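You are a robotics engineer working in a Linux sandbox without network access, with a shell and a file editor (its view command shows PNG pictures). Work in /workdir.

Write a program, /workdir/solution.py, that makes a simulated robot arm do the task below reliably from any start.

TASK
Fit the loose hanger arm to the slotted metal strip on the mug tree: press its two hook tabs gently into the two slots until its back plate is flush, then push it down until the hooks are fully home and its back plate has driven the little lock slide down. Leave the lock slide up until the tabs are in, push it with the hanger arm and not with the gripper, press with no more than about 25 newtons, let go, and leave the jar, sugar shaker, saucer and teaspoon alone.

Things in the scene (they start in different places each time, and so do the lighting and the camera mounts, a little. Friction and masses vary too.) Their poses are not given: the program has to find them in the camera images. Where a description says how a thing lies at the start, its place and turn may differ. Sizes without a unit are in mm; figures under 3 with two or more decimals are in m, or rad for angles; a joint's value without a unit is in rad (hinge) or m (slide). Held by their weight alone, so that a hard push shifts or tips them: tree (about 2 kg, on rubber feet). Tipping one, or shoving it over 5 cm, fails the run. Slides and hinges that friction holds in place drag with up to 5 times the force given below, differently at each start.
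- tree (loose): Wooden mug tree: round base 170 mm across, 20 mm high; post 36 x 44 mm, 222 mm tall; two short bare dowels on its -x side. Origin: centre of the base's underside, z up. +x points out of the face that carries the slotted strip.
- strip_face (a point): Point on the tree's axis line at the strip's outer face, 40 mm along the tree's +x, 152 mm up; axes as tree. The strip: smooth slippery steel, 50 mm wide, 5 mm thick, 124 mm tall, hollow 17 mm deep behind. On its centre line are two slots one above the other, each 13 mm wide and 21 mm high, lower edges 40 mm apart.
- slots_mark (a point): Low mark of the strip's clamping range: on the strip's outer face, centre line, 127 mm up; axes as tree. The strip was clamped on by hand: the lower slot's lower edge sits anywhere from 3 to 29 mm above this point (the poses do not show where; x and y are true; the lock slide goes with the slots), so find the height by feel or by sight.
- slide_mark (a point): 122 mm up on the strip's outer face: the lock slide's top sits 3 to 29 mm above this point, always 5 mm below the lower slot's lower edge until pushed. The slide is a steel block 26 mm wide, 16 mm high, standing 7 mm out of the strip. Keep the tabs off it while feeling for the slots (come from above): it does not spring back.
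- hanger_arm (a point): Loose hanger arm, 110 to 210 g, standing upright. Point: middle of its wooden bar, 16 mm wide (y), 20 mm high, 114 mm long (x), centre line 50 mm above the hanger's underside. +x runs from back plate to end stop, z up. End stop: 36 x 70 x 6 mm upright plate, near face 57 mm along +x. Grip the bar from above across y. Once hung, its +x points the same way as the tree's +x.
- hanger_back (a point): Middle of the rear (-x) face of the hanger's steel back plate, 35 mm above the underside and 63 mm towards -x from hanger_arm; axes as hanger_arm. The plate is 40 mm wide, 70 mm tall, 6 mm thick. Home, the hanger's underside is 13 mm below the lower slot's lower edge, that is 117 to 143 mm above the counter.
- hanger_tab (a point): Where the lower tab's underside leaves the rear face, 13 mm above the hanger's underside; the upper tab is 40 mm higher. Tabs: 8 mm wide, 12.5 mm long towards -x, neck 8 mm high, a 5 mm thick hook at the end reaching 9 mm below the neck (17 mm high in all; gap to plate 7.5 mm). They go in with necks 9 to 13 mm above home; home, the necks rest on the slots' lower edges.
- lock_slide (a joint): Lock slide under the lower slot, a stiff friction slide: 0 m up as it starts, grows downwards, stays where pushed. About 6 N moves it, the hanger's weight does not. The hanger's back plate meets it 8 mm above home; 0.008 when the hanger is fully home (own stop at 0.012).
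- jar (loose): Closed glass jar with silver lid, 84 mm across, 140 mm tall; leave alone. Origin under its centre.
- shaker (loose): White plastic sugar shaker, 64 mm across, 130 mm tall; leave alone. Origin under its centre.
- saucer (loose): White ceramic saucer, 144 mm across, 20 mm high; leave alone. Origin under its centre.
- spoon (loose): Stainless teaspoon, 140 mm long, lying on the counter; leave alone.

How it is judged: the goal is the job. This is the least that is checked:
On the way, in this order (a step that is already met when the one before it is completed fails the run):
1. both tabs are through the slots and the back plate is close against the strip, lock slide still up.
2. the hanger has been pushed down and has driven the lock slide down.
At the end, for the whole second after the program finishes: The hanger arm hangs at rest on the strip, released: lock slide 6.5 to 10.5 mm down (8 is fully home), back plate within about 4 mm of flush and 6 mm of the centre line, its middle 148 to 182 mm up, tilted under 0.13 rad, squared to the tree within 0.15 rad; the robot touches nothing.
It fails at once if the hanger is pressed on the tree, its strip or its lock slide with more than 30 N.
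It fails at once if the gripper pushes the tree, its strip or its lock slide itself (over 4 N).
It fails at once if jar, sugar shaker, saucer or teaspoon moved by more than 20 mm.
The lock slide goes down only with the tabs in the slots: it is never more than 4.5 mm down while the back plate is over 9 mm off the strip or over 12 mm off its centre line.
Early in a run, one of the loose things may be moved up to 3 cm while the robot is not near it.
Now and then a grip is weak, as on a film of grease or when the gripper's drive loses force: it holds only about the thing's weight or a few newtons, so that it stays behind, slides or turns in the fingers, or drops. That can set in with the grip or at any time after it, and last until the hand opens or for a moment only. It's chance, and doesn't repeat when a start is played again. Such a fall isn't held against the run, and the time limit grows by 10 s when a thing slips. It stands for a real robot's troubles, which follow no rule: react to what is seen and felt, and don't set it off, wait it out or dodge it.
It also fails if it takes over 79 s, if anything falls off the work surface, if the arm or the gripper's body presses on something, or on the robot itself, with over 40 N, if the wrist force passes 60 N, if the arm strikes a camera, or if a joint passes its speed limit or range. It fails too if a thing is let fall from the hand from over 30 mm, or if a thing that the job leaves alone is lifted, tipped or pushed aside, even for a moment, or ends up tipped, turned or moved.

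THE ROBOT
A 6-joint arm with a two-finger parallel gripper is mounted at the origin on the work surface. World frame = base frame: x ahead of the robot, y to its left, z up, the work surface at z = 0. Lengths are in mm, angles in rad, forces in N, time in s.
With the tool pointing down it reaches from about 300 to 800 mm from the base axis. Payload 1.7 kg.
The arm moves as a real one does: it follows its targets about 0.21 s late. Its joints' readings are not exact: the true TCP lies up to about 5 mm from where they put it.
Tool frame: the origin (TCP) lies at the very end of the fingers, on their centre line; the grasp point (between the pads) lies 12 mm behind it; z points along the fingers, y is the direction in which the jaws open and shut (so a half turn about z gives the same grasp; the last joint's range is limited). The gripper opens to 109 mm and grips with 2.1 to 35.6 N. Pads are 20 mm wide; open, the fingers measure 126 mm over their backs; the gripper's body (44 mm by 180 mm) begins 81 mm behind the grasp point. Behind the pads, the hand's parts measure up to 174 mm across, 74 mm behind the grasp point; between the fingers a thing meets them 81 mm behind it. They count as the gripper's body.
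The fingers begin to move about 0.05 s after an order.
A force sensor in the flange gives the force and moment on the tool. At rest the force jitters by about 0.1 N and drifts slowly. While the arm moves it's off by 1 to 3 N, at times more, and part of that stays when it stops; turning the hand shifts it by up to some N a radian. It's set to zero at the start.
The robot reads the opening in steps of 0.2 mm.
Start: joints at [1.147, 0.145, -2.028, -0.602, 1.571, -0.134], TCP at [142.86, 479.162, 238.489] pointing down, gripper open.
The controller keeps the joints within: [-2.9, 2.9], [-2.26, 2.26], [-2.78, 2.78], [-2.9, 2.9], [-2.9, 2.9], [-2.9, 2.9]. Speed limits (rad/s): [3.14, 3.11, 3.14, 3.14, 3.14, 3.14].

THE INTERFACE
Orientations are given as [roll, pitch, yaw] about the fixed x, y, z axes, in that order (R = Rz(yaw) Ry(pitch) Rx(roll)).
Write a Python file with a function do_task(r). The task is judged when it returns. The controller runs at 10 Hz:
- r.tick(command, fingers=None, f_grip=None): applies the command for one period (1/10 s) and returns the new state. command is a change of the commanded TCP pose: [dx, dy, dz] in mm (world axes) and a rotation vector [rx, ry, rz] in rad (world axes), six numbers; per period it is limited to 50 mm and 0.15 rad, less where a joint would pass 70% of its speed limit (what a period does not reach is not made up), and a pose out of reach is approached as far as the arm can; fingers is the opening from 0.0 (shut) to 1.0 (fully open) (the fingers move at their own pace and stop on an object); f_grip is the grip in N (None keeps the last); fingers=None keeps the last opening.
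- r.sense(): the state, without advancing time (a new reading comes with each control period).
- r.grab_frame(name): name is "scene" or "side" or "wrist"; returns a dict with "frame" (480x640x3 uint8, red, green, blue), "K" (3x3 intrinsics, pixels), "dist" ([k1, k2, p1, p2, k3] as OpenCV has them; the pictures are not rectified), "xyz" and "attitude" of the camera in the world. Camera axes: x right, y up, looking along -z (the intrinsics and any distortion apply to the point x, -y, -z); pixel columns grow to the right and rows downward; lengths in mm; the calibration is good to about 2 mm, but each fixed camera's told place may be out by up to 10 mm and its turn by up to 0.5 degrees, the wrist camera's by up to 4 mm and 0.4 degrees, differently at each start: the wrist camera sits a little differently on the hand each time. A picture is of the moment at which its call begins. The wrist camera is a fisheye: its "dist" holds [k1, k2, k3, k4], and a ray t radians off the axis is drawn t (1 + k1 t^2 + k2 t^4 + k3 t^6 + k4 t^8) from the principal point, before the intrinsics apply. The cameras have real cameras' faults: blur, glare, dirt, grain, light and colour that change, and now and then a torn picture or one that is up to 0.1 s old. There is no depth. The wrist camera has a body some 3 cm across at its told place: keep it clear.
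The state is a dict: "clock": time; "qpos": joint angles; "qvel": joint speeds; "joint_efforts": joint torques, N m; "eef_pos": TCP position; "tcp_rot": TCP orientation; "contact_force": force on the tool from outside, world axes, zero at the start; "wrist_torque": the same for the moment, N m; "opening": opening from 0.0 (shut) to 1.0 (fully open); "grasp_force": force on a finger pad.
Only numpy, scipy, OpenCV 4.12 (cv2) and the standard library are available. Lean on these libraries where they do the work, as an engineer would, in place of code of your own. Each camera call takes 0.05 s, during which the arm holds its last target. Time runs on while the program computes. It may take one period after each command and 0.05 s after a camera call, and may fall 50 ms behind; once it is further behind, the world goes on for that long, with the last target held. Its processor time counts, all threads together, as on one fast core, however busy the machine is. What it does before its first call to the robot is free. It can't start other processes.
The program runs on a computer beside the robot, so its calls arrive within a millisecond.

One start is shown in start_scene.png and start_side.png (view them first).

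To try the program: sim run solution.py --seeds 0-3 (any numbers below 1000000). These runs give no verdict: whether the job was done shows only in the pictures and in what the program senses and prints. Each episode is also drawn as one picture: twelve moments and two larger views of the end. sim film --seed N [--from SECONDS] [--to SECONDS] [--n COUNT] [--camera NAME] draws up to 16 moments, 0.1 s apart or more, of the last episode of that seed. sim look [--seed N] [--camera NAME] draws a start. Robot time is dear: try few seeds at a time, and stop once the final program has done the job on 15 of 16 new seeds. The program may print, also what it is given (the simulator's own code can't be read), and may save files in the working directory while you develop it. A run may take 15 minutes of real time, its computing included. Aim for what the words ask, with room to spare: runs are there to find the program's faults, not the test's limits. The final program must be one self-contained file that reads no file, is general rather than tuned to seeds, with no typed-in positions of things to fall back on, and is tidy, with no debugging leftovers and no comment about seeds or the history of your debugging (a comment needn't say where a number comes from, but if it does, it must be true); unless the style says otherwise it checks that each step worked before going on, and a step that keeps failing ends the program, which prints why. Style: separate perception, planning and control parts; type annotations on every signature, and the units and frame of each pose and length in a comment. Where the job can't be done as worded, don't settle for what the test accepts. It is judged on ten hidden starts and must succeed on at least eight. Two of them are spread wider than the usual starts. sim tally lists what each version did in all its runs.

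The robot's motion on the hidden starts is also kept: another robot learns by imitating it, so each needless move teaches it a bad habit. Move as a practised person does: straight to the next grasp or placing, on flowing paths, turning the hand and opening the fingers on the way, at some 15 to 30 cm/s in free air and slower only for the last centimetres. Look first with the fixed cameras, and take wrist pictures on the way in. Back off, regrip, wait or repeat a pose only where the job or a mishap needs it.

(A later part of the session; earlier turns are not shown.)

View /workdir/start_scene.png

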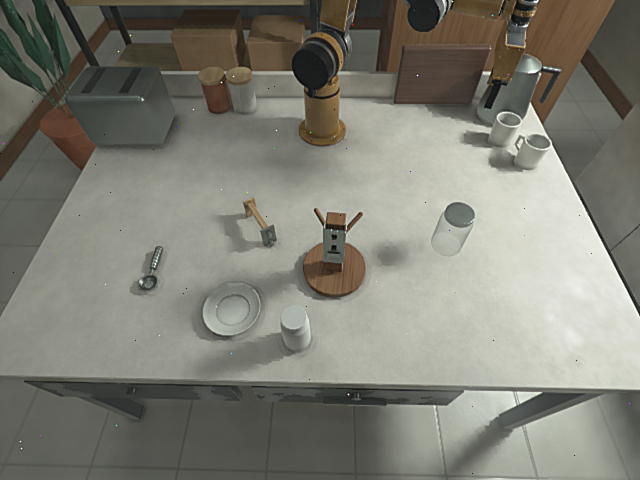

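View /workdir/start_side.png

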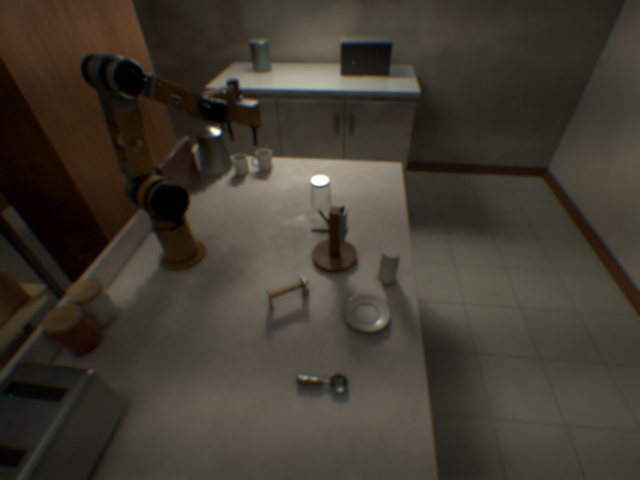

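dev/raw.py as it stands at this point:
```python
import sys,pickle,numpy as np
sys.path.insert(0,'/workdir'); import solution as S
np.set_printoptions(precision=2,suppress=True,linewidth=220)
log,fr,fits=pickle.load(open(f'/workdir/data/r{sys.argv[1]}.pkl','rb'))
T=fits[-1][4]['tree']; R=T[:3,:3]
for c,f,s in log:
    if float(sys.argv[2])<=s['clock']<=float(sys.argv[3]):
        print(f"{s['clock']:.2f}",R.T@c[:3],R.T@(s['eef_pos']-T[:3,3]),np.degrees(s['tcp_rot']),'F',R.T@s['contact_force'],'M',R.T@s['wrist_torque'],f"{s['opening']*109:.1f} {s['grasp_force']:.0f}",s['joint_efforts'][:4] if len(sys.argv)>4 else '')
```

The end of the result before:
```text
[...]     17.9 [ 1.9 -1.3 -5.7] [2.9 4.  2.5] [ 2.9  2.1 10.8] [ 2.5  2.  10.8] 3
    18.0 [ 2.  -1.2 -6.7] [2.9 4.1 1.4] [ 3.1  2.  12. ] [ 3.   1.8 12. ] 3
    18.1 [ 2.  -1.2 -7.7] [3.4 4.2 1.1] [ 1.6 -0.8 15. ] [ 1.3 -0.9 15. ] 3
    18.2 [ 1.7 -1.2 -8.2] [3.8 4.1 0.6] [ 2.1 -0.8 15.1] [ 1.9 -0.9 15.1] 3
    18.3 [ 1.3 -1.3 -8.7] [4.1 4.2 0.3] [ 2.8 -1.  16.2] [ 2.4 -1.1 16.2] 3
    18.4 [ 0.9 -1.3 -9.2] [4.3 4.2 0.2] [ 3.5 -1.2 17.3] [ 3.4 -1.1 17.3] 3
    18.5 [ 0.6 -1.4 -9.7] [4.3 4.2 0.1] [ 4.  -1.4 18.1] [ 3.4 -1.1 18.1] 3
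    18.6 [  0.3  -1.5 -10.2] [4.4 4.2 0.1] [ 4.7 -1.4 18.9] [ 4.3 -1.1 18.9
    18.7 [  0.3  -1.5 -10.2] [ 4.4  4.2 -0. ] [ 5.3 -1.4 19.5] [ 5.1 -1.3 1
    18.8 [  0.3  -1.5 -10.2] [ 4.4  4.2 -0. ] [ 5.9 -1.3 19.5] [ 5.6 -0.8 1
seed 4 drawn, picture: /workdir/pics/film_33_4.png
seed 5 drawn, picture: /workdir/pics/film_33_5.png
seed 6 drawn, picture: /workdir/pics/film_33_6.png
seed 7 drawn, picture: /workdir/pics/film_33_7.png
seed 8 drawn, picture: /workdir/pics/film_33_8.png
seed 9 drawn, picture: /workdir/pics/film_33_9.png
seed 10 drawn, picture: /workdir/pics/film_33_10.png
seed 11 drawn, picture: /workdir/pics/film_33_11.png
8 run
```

```bash
cd /workdir/dev; grep -E "^seed|GT|gap" /tmp/o | grep -v drawn; python3 raw.py 4 3.5 9.3 | cut -c1-170; awk '/^seed 8/,/^seed 10/' /tmp/o | awk 'NR<95' | cut -c1-90
```

View /workdir/pics/film_33_4.png

View /workdir/pics/film_33_9.png

```text
seed 4: ran (22.89 s, 0.09 s of it while the program computed)
    gap 16.032358889501747
    GT flush [-13.1  -0.1  12.1] y [0.6 1.1] 0.8412563747246378
seed 5: ran (19.28 s, 0.08 s of it while the program computed)
    gap 15.87203530060673
    GT flush [ 2.6 -0.3 12.5] y [-0.1  0.3] 0.0940889681341913
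seed 6: ran (19.37 s, 0.07 s of it while the program computed)
    gap 15.87203530060673
    GT flush [ 1.   0.2 12. ] y [1.  1.5] 1.2307523374100762
seed 7: ran (18.28 s, 0.08 s of it while the program computed)
    gap 15.87203530060673
    GT flush [ 1.6 -0.2 12.6] y [0.4 0.6] 0.49890180093601366
seed 8: ran (24.89 s, 0.09 s of it while the program computed)
    gap 16.032358889501747
    GT flush [-19.4   0.3  12.2] y [1.1 0.7] 0.9036321014223754
seed 9: ran (29.68 s, 0.08 s of it while the program computed)
    gap 15.87203530060673
    GT flush [ 4.  -4.  11.5] y [-3.1 -7.5] -5.325187177591226
seed 10: ran (19.03 s, 0.08 s of it while the program computed)
    gap 15.87203530060673
    GT flush [ 2.6  0.4 12.4] y [ 1.1 -3.6] -1.23998858716157
seed 11: ran (21.24 s, 0.09 s of it while the program computed)
    gap 15.87203530060673
    GT flush [ 1.7 -0.1 12.5] y [5.2 4.3] 4.774624935732897
3.64 [  2.01  -0.36 -28.43] [ 212.46 -288.24  183.46] [179.95  -0.06  21.24] F [-1.82  3.84 -1.78] M [ 0.07  0.04 -0.01] 50.0 0 
3.74 [  1.29  -0.23 -18.26] [ 215.03 -288.31  167.23] [179.77  -0.29  21.27] F [-0.55  2.23  1.08] M [ 0.06  0.03 -0.02] 50.0 0 
3.84 [  1.03  -0.18 -14.6 ] [ 216.33 -288.57  146.64] [179.82  -0.23  21.3 ] F [-1.39  2.24  1.36] M [ 0.06  0.04 -0.02] 50.0 0 
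3.99 [ -6.8    6.56 -15.84] [ 216.81 -288.95  119.95] [-179.99    0.01   21.31] F [-0.57  1.16 -0.86] M [ 0.08  0.02 -0.01] 50.0 0 
4.09 [-0.9   0.79 -8.92] [ 216.18 -288.67  108.16] [179.9   -0.13  21.27] F [-0.46  2.09 -0.66] M [ 0.04  0.01 -0.02] 50.0 0 
4.24 [ -1.32   1.27 -13.38] [ 212.34 -285.93   91.59] [179.96  -0.06  21.18] F [-0.49  1.33 -1.06] M [ 0.07  0.03 -0.02] 50.0 0 
4.34 [-0.88  0.85 -8.92] [ 211.74 -284.52   83.38] [179.85  -0.19  21.18] F [-0.78  2.2  -0.36] M [ 0.07  0.03 -0.01] 50.0 0 
4.44 [-0.88  0.85 -8.92] [ 210.61 -283.41   73.43] [179.86  -0.18  21.2 ] F [-0.28  1.64 -0.1 ] M [ 0.07  0.02 -0.01] 50.0 0 
4.59 [-0.62  0.71 -9.94] [ 208.87 -281.69   59.39] [179.91  -0.12  21.28] F [-0.97  2.89 -0.23] M [ 0.06  0.04 -0.01] 50.0 0 
4.69 [0. 0. 0.] [ 208.1  -279.95   51.4 ] [179.91  -0.12  21.47] F [-0.1   2.03  0.34] M [ 0.06  0.03 -0.01] 50.0 0 
4.79 [0. 0. 0.] [ 206.61 -278.7    44.31] [-179.97    0.04   21.61] F [-0.27  1.25  1.15] M [ 0.06  0.03 -0.01] 50.0 0 
4.89 [0. 0. 0.] [ 206.22 -278.     41.61] [-179.96    0.06   21.69] F [-0.82  2.72  0.22] M [ 0.07  0.03 -0.02] 46.7 0 
5.09 [0. 0. 0.] [ 206.66 -277.46   41.31] [179.96  -0.06  21.74] F [-1.36  2.69  0.01] M [ 0.06  0.03 -0.02] 17.5 0 
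5.19 [0. 0. 0.] [ 206.77 -277.4    41.3 ] [179.93  -0.08  21.75] F [-1.82  2.05  2.53] M [-0.02  0.22 -0.01] 15.9 35 
5.29 [0. 0. 0.] [ 206.85 -277.36   41.3 ] [179.92  -0.1   21.75] F [-2.19  1.85  4.66] M [-0.04  0.31 -0.01] 15.9 35 
5.44 [ 0.03 -0.01 12.37] [ 206.63 -277.36   40.84] [179.95  -0.06  21.79] F [-1.19  2.23  0.04] M [ 0.02  0.02 -0.03] 16.0 4 
5.54 [ 0.04 -0.01 13.75] [ 205.8  -277.47   42.02] [-179.93    0.09   21.8 ] F [-0.64  1.92 -1.96] M [ 0.01 -0.04 -0.03] 16.0 3 
5.64 [ 0.05 -0.01 19.25] [ 204.91 -277.55   50.64] [-179.79    0.27   21.81] F [-0.71  3.38 -0.78] M [ 0.03 -0.01 -0.03] 16.0 3 
5.74 [ 0.06 -0.02 22.  ] [ 204.49 -277.6    65.14] [-179.79    0.27   21.81] F [0.92 2.07 0.52] M [ 0.07  0.01 -0.01] 8.5 0 
5.84 [ 0.06 -0.02 22.  ] [ 203.4  -277.73   82.35] [-179.7     0.39   21.81] F [-1.88  1.76 -0.47] M [ 0.07  0.03 -0.01] 1.0 0 
5.94 [ 0.06 -0.02 22.  ] [ 204.09 -277.7   103.14] [-179.76    0.32   21.81] F [-0.66  1.68 -1.17] M [ 0.06  0.03 -0.01] 0.5 0 
6.04 [ 0.06 -0.02 22.  ] [ 204.68 -277.66  124.91] [-179.8     0.26   21.81] F [-0.19  2.23 -1.12] M [ 0.07  0.02 -0.02] 0.5 0 
6.14 [-1.05  4.45 18.99] [ 205.01 -277.59  146.72] [-179.82    0.23   21.81] F [-0.47  2.52 -2.08] M [ 0.06  0.01 -0.01] 0.5 0 
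6.24 [-2.12  8.75 15.73] [ 204.97 -276.01  167.83] [-179.87    0.18   21.18] F [-1.56  1.64 -0.01] M [ 0.06  0.01 -0.02] 0.5 0 
6.34 [-3.14 12.88 12.24] [ 204.06 -271.36  186.73] [-179.91    0.14   19.21] F [-1.93  1.69 -0.96] M [ 0.05  0.02 -0.01] 0.5 0 
6.44 [-4.12 16.8   8.51] [ 202.03 -262.88  202.52] [-179.93    0.13   15.77] F [-0.84  1.9  -1.41] M [ 0.06  0.02 -0.02] 0.5 0 
6.54 [-5.03 20.48  4.53] [ 199.03 -250.42  214.91] [-179.95    0.12   11.08] F [ 0.52  3.4  -0.28] M [ 0.04  0.02 -0.02] 0.5 0 
6.64 [-5.88 23.89  0.3 ] [ 195.09 -234.13  223.64] [-179.97    0.11    5.87] F [-0.49  2.18  0.51] M [ 0.05  0.02 -0.02] 0.5 0 
6.74 [-6.21 25.2  -1.61] [ 190.28 -214.21  228.42] [-179.98    0.12    0.7 ] F [-1.93  3.54 -0.17] M [ 0.08  0.01 -0.02] 0.5 0 
6.84 [-6.21 25.2  -1.61] [ 184.77 -191.48  231.97] [180.    -0.08  -4.21] F [-0.25  3.77 -0.37] M [ 0.08  0.01 -0.02] 0.5 0 
6.94 [-5.92 24.04 -1.54] [ 179.01 -167.23  233.09] [-179.98   -0.22   -8.77] F [0.02 5.37 1.85] M [ 0.1   0.01 -0.03] 0.5 0 
7.04 [-5.08 20.59 -1.32] [ 172.86 -142.9   231.71] [-179.97   -0.16  -12.86] F [-0.12  3.57  0.23] M [ 0.11  0.03 -0.03] 0.5 0 
7.14 [-4.21 17.1  -1.09] [ 167.01 -119.92  230.07] [-179.96   -0.11  -16.24] F [ 0.39  3.56 -0.73] M [ 0.13  0.01 -0.03] 0.5 0 
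7.24 [-3.33 13.53 -0.87] [161.83 -99.53 228.69] [-179.96   -0.1   -18.77] F [-0.79  3.48 -0.16] M [ 0.13  0.02 -0.04] 0.5 0 
7.34 [-5.27  9.95 -4.15] [157.39 -82.35 227.47] [-179.96   -0.09  -20.26] F [0.36 4.63 0.47] M [ 0.15  0.02 -0.04] 0.5 0 
7.49 [-7.93 14.91 -6.24] [150.32 -63.88 223.55] [179.95   0.1  -21.17] F [-0.74  3.63  0.82] M [ 0.12  0.01 -0.04] 0.5 0 
7.64 [-7.87 14.97 -6.17] [143.61 -49.1  217.89] [179.86   0.24 -21.54] F [-0.97  5.03  0.87] M [ 0.1   0.02 -0.04] 0.5 0 
7.79 [-7.92 14.93 -6.2 ] [136.83 -33.44 212.21] [179.92   0.13 -21.57] F [1.22 3.91 0.21] M [ 0.12 -0.   -0.04] 0.5 0 
7.94 [-3.94  7.42 -3.08] [129.34 -18.23 206.21] [179.95   0.09 -21.51] F [-0.89  5.46 -0.16] M [ 0.14  0.01 -0.03] 0.5 0 
8.09 [-5.39  0.3  -2.63] [123.64  -7.49 201.71] [179.95   0.07 -21.46] F [-0.16  3.27 -0.78] M [ 0.14  0.01 -0.04] 0.5 0 
8.24 [-5.39  0.34 -2.61] [120.88  -1.98 201.44] [-179.81   -0.27  -21.51] F [0.35 4.39 0.65] M [ 0.14 -0.01 -0.04] 0.5 0 
8.39 [-5.39  0.35 -2.6 ] [114.28  -1.88 195.54] [179.97   0.04 -21.53] F [-1.06  4.39 -0.18] M [ 0.12 -0.   -0.04] 0.5 0 
8.54 [-5.39  0.35 -2.6 ] [108.22  -1.76 191.65] [179.88   0.16 -21.52] F [-0.75  4.01 -0.22] M [ 0.13 -0.   -0.03] 0.5 0 
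8.69 [-5.4   0.36 -2.6 ] [102.87  -1.25 190.47] [179.97   0.05 -21.5 ] F [ 0.6   4.37 -0.15] M [ 0.12 -0.   -0.04] 0.5 0 
8.84 [-5.05  0.44 -2.43] [ 97.37  -0.86 188.39] [179.99   0.01 -21.48] F [-0.2   4.12 -0.17] M [ 0.11  0.01 -0.03] 0.5 0 
8.99 [-0.07  0.05 -0.04] [ 92.17  -0.48 185.95] [179.99   0.02 -21.43] F [-0.12  4.42 -0.27] M [ 0.13  0.01 -0.04] 0.5 0 
9.24 [-1.94  0.17  0.04] [ 89.6   -0.17 184.86] [-179.99   -0.01  -21.4 ] F [0.34 4.33 0.43] M [ 0.12 -0.   -0.04] 0.5 0 
seed 8: ran (24.89 s, 0.09 s of it while the program computed)
  peaks (forces smoothed over 0.04 s; joint_speed as a share of its limit): {'wrist_N': 7.
  printed:
    gap 16.032358889501747
    10.5 [17.5  0.  12.8] [20.2  0.1 11.9] [-0.   0.  -0.1] [ 0.   0.3 -0.1] 0
    10.6 [16.   0.  12.8] [18.7  0.2 11.9] [0.  0.  0.3] [ 0.3 -0.   0.3] 0
    10.7 [14.5  0.  12.8] [17.2  0.3 12. ] [-0.  -0.  -0.2] [ 0.2 -0.5 -0.2] 0
    10.8 [13.7  0.  12.8] [15.8  0.3 12. ] [-0.  -0.  -0.2] [-0.1 -0.1 -0.2] 0
    10.9 [12.9  0.  12.8] [14.5  0.3 12.1] [-0.1 -0.  -0.4] [-0.4  0.  -0.4] 0
    11.0 [12.1  0.  12.8] [13.5  0.3 12. ] [-0.1 -0.  -0.3] [ 0.   0.5 -0.3] 0
    11.1 [11.3  0.  12.8] [12.7  0.3 12. ] [-0.1 -0.  -0.7] [ 0.2  0.3 -0.7] 0
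    11.2 [10.5  0.  12.8] [11.8  0.3 11.9] [-0.1 -0.  -0.7] [ 0.   0.5 -0.7] 0
    11.3 [ 9.7  0.  12.8] [11.   0.3 11.9] [-0.  -0.  -0.5] [ 0.3 -0.1 -0.5] 0
    11.4 [ 8.9  0.  12.8] [10.2  0.3 11.9] [-0.1 -0.  -0.7] [ 0.   0.5 -0.7] 0
    11.5 [ 8.1  0.  12.8] [ 9.4  0.3 12. ] [-0.  -0.  -0.6] [ 0.3 -0.1 -0.6] 0
    11.6 [ 6.6  0.  12.8] [ 8.6  0.3 12. ] [-0.1 -0.  -0.8] [ 0.2 -0.2 -0.8] 0
    11.7 [ 5.1  0.  12.8] [ 7.5  0.3 11.9] [-0.   0.  -0.2] [ 0.3 -0.  -0.2] 0
    11.8 [ 3.6  0.  12.8] [ 6.2  0.3 11.9] [ 0.  -0.  -0.1] [ 0.1  0.1 -0.1] 0
    11.9 [ 2.1  0.  12.8] [ 4.8  0.3 12. ] [-0.1 -0.  -0.7] [ 0.3  0.  -0.7] 0
    12.0 [ 1.3  0.  12.8] [ 3.3  0.3 12. ] [-0.1 -0.  -0.8] [ 0.2 -0.  -0.8] 0
    12.1 [ 0.5  0.  12.8] [ 2.1  0.3 12. ] [-0.  -0.  -0.4] [-0.6  0.2 -0.4] 0
    12.2 [-0.3  0.  12.8] [ 1.1  0.3 12. ] [-0.  -0.  -0.3] [-0.2  0.  -0.3] 0
    12.3 [-1.1  0.  12.8] [ 0.2  0.3 11.9] [ 0.  -0.   0.3] [0.  0.3 0.3] 0
    12.4 [-1.9  0.  12.8] [-0.6  0.3 11.9] [-0.   0.  -0.1] [ 0.2 -0.1 -0.1] 0
    12.5 [-2.7  0.  12.8] [-1.4  0.4 11.9] [-0.  -0.  -0.4] [ 0.2  0.2 -0.4] 0
    12.6 [-3.5  0.  12.8] [-2.2  0.3 11.9] [-0.  -0.  -0.2] [ 0.1  0.1 -0.2] 0
    12.7 [-4.3  0.  12.8] [-3.   0.3 11.9] [-0.  -0.  -0.6] [ 0.5  0.  -0.6] 0
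    12.8 [-5.1  0.  12.8] [-3.8  0.3 11.9] [-0.  -0.  -0.2] [ 0.3 -0.  -0.2] 0
    12.9 [-5.9  0.  12.8] [-4.6  0.3 12. ] [-0.  -0.  -0.5] [ 0.5  0.5 -0.5] 0
    13.0 [-6.7  0.  12.8] [-5.4  0.3 11.9] [-0.1 -0.  -0.9] [ 0.4  0.  -0.9] 0
    13.1 [-7.5  0.  12.8] [-6.2  0.3 12. ] [-0.  -0.  -0.6] [ 0.6  0.2 -0.6] 0
    13.2 [-8.3 -0.  12.8] [-7.   0.3 11.9] [-0.1 -0.  -0.7] [ 0.5 -0.1 -0.7] 0
    13.3 [-9.1 -0.  12.8] [-7.8  0.3 11.9] [-0.1 -0.  -0.7] [ 0.4  0.3 -0.7] 0
    13.4 [-9.9 -0.  12.8] [-8.6  0.3 11.9] [-0.  -0.  -0.2] [ 0.1  0.1 -0.2] 0
    13.5 [-10.7  -0.   12.8] [-9.4  0.3 12. ] [-0.  -0.  -0.4] [ 0.3 -0.5 -0.4] 0
    13.6 [-11.5  -0.   12.8] [-10.2   0.3  12. ] [-0.   0.  -0.1] [ 0.3  0.1 -0.1] 0
    13.7 [-12.3  -0.   12.8] [-11.    0.3  12. ] [-0.  -0.  -0.4] [-0.2  0.1 -0.4] 0
    13.8 [-13.1  -0.   12.8] [-11.8   0.3  11.9] [-0.   0.  -0.2] [ 0.3  0.6 -0.2] 0
    13.9 [-13.9  -0.   12.8] [-12.6   0.3  11.9] [-0.1 -0.  -0.5] [ 0.3  0.6 -0.5] 0
    14.0 [-14.7  -0.   12.8] [-13.4   0.3  11.9] [-0.1 -0.  -0.5] [ 0.3  0.7 -0.5] 0
    14.1 [-15.5  -0.   12.8] [-14.2   0.3  12. ] [-0.1 -0.  -0.7] [-0.1  0.2 -0.7] 0
    14.2 [-16.3  -0.   12.8] [-15.    0.3  11.9] [-0.  -0.  -0.6] [ 0.5  0.2 -0.6] 0
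    14.3 [-17.1  -0.   12.8] [-15.8   0.3  12. ] [-0.  -0.  -0.1] [ 0.5  0.1 -0.1] 0
    14.4 [-17.9  -0.   12.8] [-16.6   0.3  11.9] [-0.1 -0.  -0.7] [ 0.5 -0.1 -0.7] 0
    14.5 [-18.7  -0.   12.8] [-17.4   0.3  11.9] [-0.  -0.  -0.4] [ 0.2  0.6 -0.4] 0
    14.6 [-19.5  -0.   12.8] [-18.2   0.3  12. ] [-0.1 -0.  -0.5] [ 0.2 -0.  -0.5] 0
    14.7 [-20.3  -0.   12.8] [-19.    0.3  12. ] [-0.1 -0.  -0.6] [ 0.4 -0.2 -0.6] 0
    14.8 [-21.1  -0.   12.8] [-19.4   0.3  12.2] [ 3.4  0.2 -3.3] [ 4.8  0.5 -3.3] 2
    GT flush [-19.4   0.3  12.2] y [1.1 0.7] 0.9036321014223754
    push
    17.7 [-18.8   0.9  11.3] [-20.    1.   12.6] [ 4.6  0.2 -1.8] [ 6.4  0.7 -1.8] 3
    17.8 [-18.1   0.9  10.3] [-20.    1.   12.6] [ 4.6  0.2 -1.9] [ 6.5  0.7 -1.9] 3
    17.9 [-17.5   0.9   9.3] [-19.7   1.   12.8] [ 3.9  0.2 -3. ] [ 5.7  0.3 -3. ] 3
    18.0 [-17.    0.9   8.3] [-19.1   1.1  12.4] [ 2.4 -0.1  1.5] [3.1 0.4 1.5] 2
    18.1 [-17.    0.9   7.3] [-19.1   1.1  10.6] [ 1.3 -0.   0.7] [1.2 0.1 0.7] 1
    18.2 [-17.1   0.8   6.3] [-19.1   1.1   7.9] [ 0.  -0.  -0.2] [ 0.3 -0.2 -0.2] 0
    18.3 [-17.2   0.8   5.3] [-18.8   1.1   6. ] [-0.  -0.  -0.4] [-0.6  0.2 -0.4] 0
    18.4 [-17.4   0.7   4.3] [-18.2   1.2   5.1] [-0.  -0.  -0.2] [-0.1 -0.1 -0.2] 0
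    18.5 [-17.7   0.7   3.3] [-17.6   1.2   4.7] [ 0.  -0.   0.1] [-0.2  0.   0.1] 0
    18.6 [-18.3   0.6   2.3] [-16.9   1.3   4.5] [-0.1 -0.  -0.4] [-0.1  0.2 -0.4] 0
    18.7 [-19.    0.5   1.3] [-16.2   1.4   4.5] [ 0.  -0.  -0.1] [-0.5  0.3 -0.1] 0
    18.8 [-20.    0.4   0.3] [-17.2   1.3   3.1] [-0.  -0.   0.1] [-0.3  0.5  0.1] 0
    18.9 [-20.6   0.3  -0.7] [-18.7   1.1   1.3] [-0.   0.  -0.3] [-0.5  0.6 -0.3] 0
    19.0 [-20.8   0.2  -1.7] [-19.1   1.1   0.7] [ 2.1 -0.   1.5] [2.5 0.1 1.5] 1
    19.1 [-20.8   0.2  -2.7] [-19.1   1.1   0.4] [ 4.  -0.   2.8] [5.  0.1 2.8] 3
    19.2 [-20.6   0.2  -3.7] [-19.1   1.   -0.2] [ 4.7 -0.1  3.4] [6.2 0.8 3.4] 3
    19.3 [-20.2   0.1  -4.7] [-19.1   1.1  -1.2] [ 4.6 -0.1  3.3] [6.4 0.1 3.3] 3
    19.4 [-19.8   0.1  -5.7] [-19.1   1.   -2.4] [ 4.2 -0.1  3.4] [5.5 0.6 3.4] 3
    19.5 [-19.5   0.1  -6.7] [-19.1   1.1  -3.7] [ 3.5 -0.1  2.6] [5.5 0.1 2.6] 3
    19.6 [-19.3   0.1  -7.7] [-19.1   1.1  -5.1] [ 3.4 -0.   2.6] [4.7 0.8 2.6] 2
    19.7 [-19.1   0.   -8.7] [-19.2   1.1  -6.5] [ 3.6 -0.   2.7] [4.5 0.7 2.7] 3
    19.8 [-18.9   0.   -9.7] [-19.2   1.   -7.8] [ 3.4 -0.1  2.5] [4.3 0.5 2.5] 2
    19.9 [-18.6  -0.  -10.7] [-19.2   1.   -9.1] [ 3.2 -0.1  2.3] [4.2 0.5 2.3] 2
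    20.0 [-18.4  -0.  -11.7] [-19.2   1.  -10.3] [ 3.1 -0.   2.2] [3.9 0.7 2.2] 2
    20.1 [-18.3  -0.1 -12.7] [-19.3   1.1 -11.6] [ 2.7 -0.1  1.9] [3.2 0.5 1.9] 2
    20.2 [-18.1  -0.1 -13.7] [-19.2   1.  -12.8] [2.2 0.1 1.2] [2.9 0.2 1.2] 2
    20.3 [-18.1  -0.1 -14.7] [-19.2   0.7 -14.1] [1.6 0.2 1.2] [ 1.6 -0.1  1.2] 1
    20.4 [-18.1  -0.  -15.7] [-19.2   0.4 -15.2] [0.9 0.  0.4] [0.1 0.6 0.4] 1
    20.5 [-18.1   0.1 -16.7] [-19.2   0.3 -16.3] [ 0.3 -0.   0.2] [-0.2  0.1  0.2] 0
    20.6 [-18.2   0.3 -17.7] [-19.1   0.3 -17.3] [-0.  -0.  -0.1] [-0.5  0.3 -0.1] 0
    20.7 [-18.3   0.5 -18.7] [-18.9   0.3 -18. ] [-0.  -0.  -0.3] [-0.7  0.6 -0.3] 0
    20.8 [-18.4   0.7 -19.7] [-18.8   0.4 -18.8] [0.  0.  0.2] [-0.4  0.3  0.2] 0
    20.9 [-18.6   0.9 -20.7] [-18.7   0.4 -19.7] [0.  0.  0.3] [0.  0.4 0.3] 0
    21.0 [-18.8   1.1 -21.7] [-18.7   0.4 -20.6] [-0.  0.  0.] [-0.9  0.4  0. ] 0
    21.1 [-19.    1.3 -22.7] [-18.9   0.3 -21.6] [-0.   0.   0.1] [-0.2 -0.2  0.1] 0
    21.2 [-19.2   1.5 -23.7] [-19.    0.4 -22.5] [-0.  -0.   0.1] [-0.1 -0.1  0.1] 0
    21.3 [-19.3   1.6 -24.7] [-19.1   0.4 -23.5] [ 0.2 -0.   0.2] [-0.2  0.6  0.2] 0
    21.4 [-19.4   1.8 -25.7] [-19.1   0.7 -24.3] [ 0.6 -0.2  0.3] [ 0.8 -0.1  0.3] 0
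    21.5 [-19.5   1.9 -26.7] [-19.1   1.3 -25.1] [ 1.2 -0.3  0.7] [ 1.6 -0.3  0.7] 1
    21.6 [-19.6   1.8 -27.7] [-19.1   1.8 -25.9] [ 1.6 -0.3  0.8] [ 2.2 -0.3  0.8] 1
    21.7 [-19.7   1.6 -28.7] [-19.1   2.  -26.8] [ 2.2 -0.2  1.8] [ 3.2 -0.1  1.8] 2
    21.8 [-19.7   1.2 -29.7] [-19.2   2.1 -27.7] [ 2.9 -0.1  2.5] [4.3 0.4 2.5] 2
    21.9 [-19.5   0.9 -30.7] [-19.2   2.1 -28.6] [ 3.4 -0.1  3.2] [ 4.7 -0.2  3.2] 3
    22.0 [-19.3   0.6 -31.7] [-19.2   2.  -29.5] [ 3.3 -0.1  2.7] [ 4.9 -0.1  2.7] 3
```

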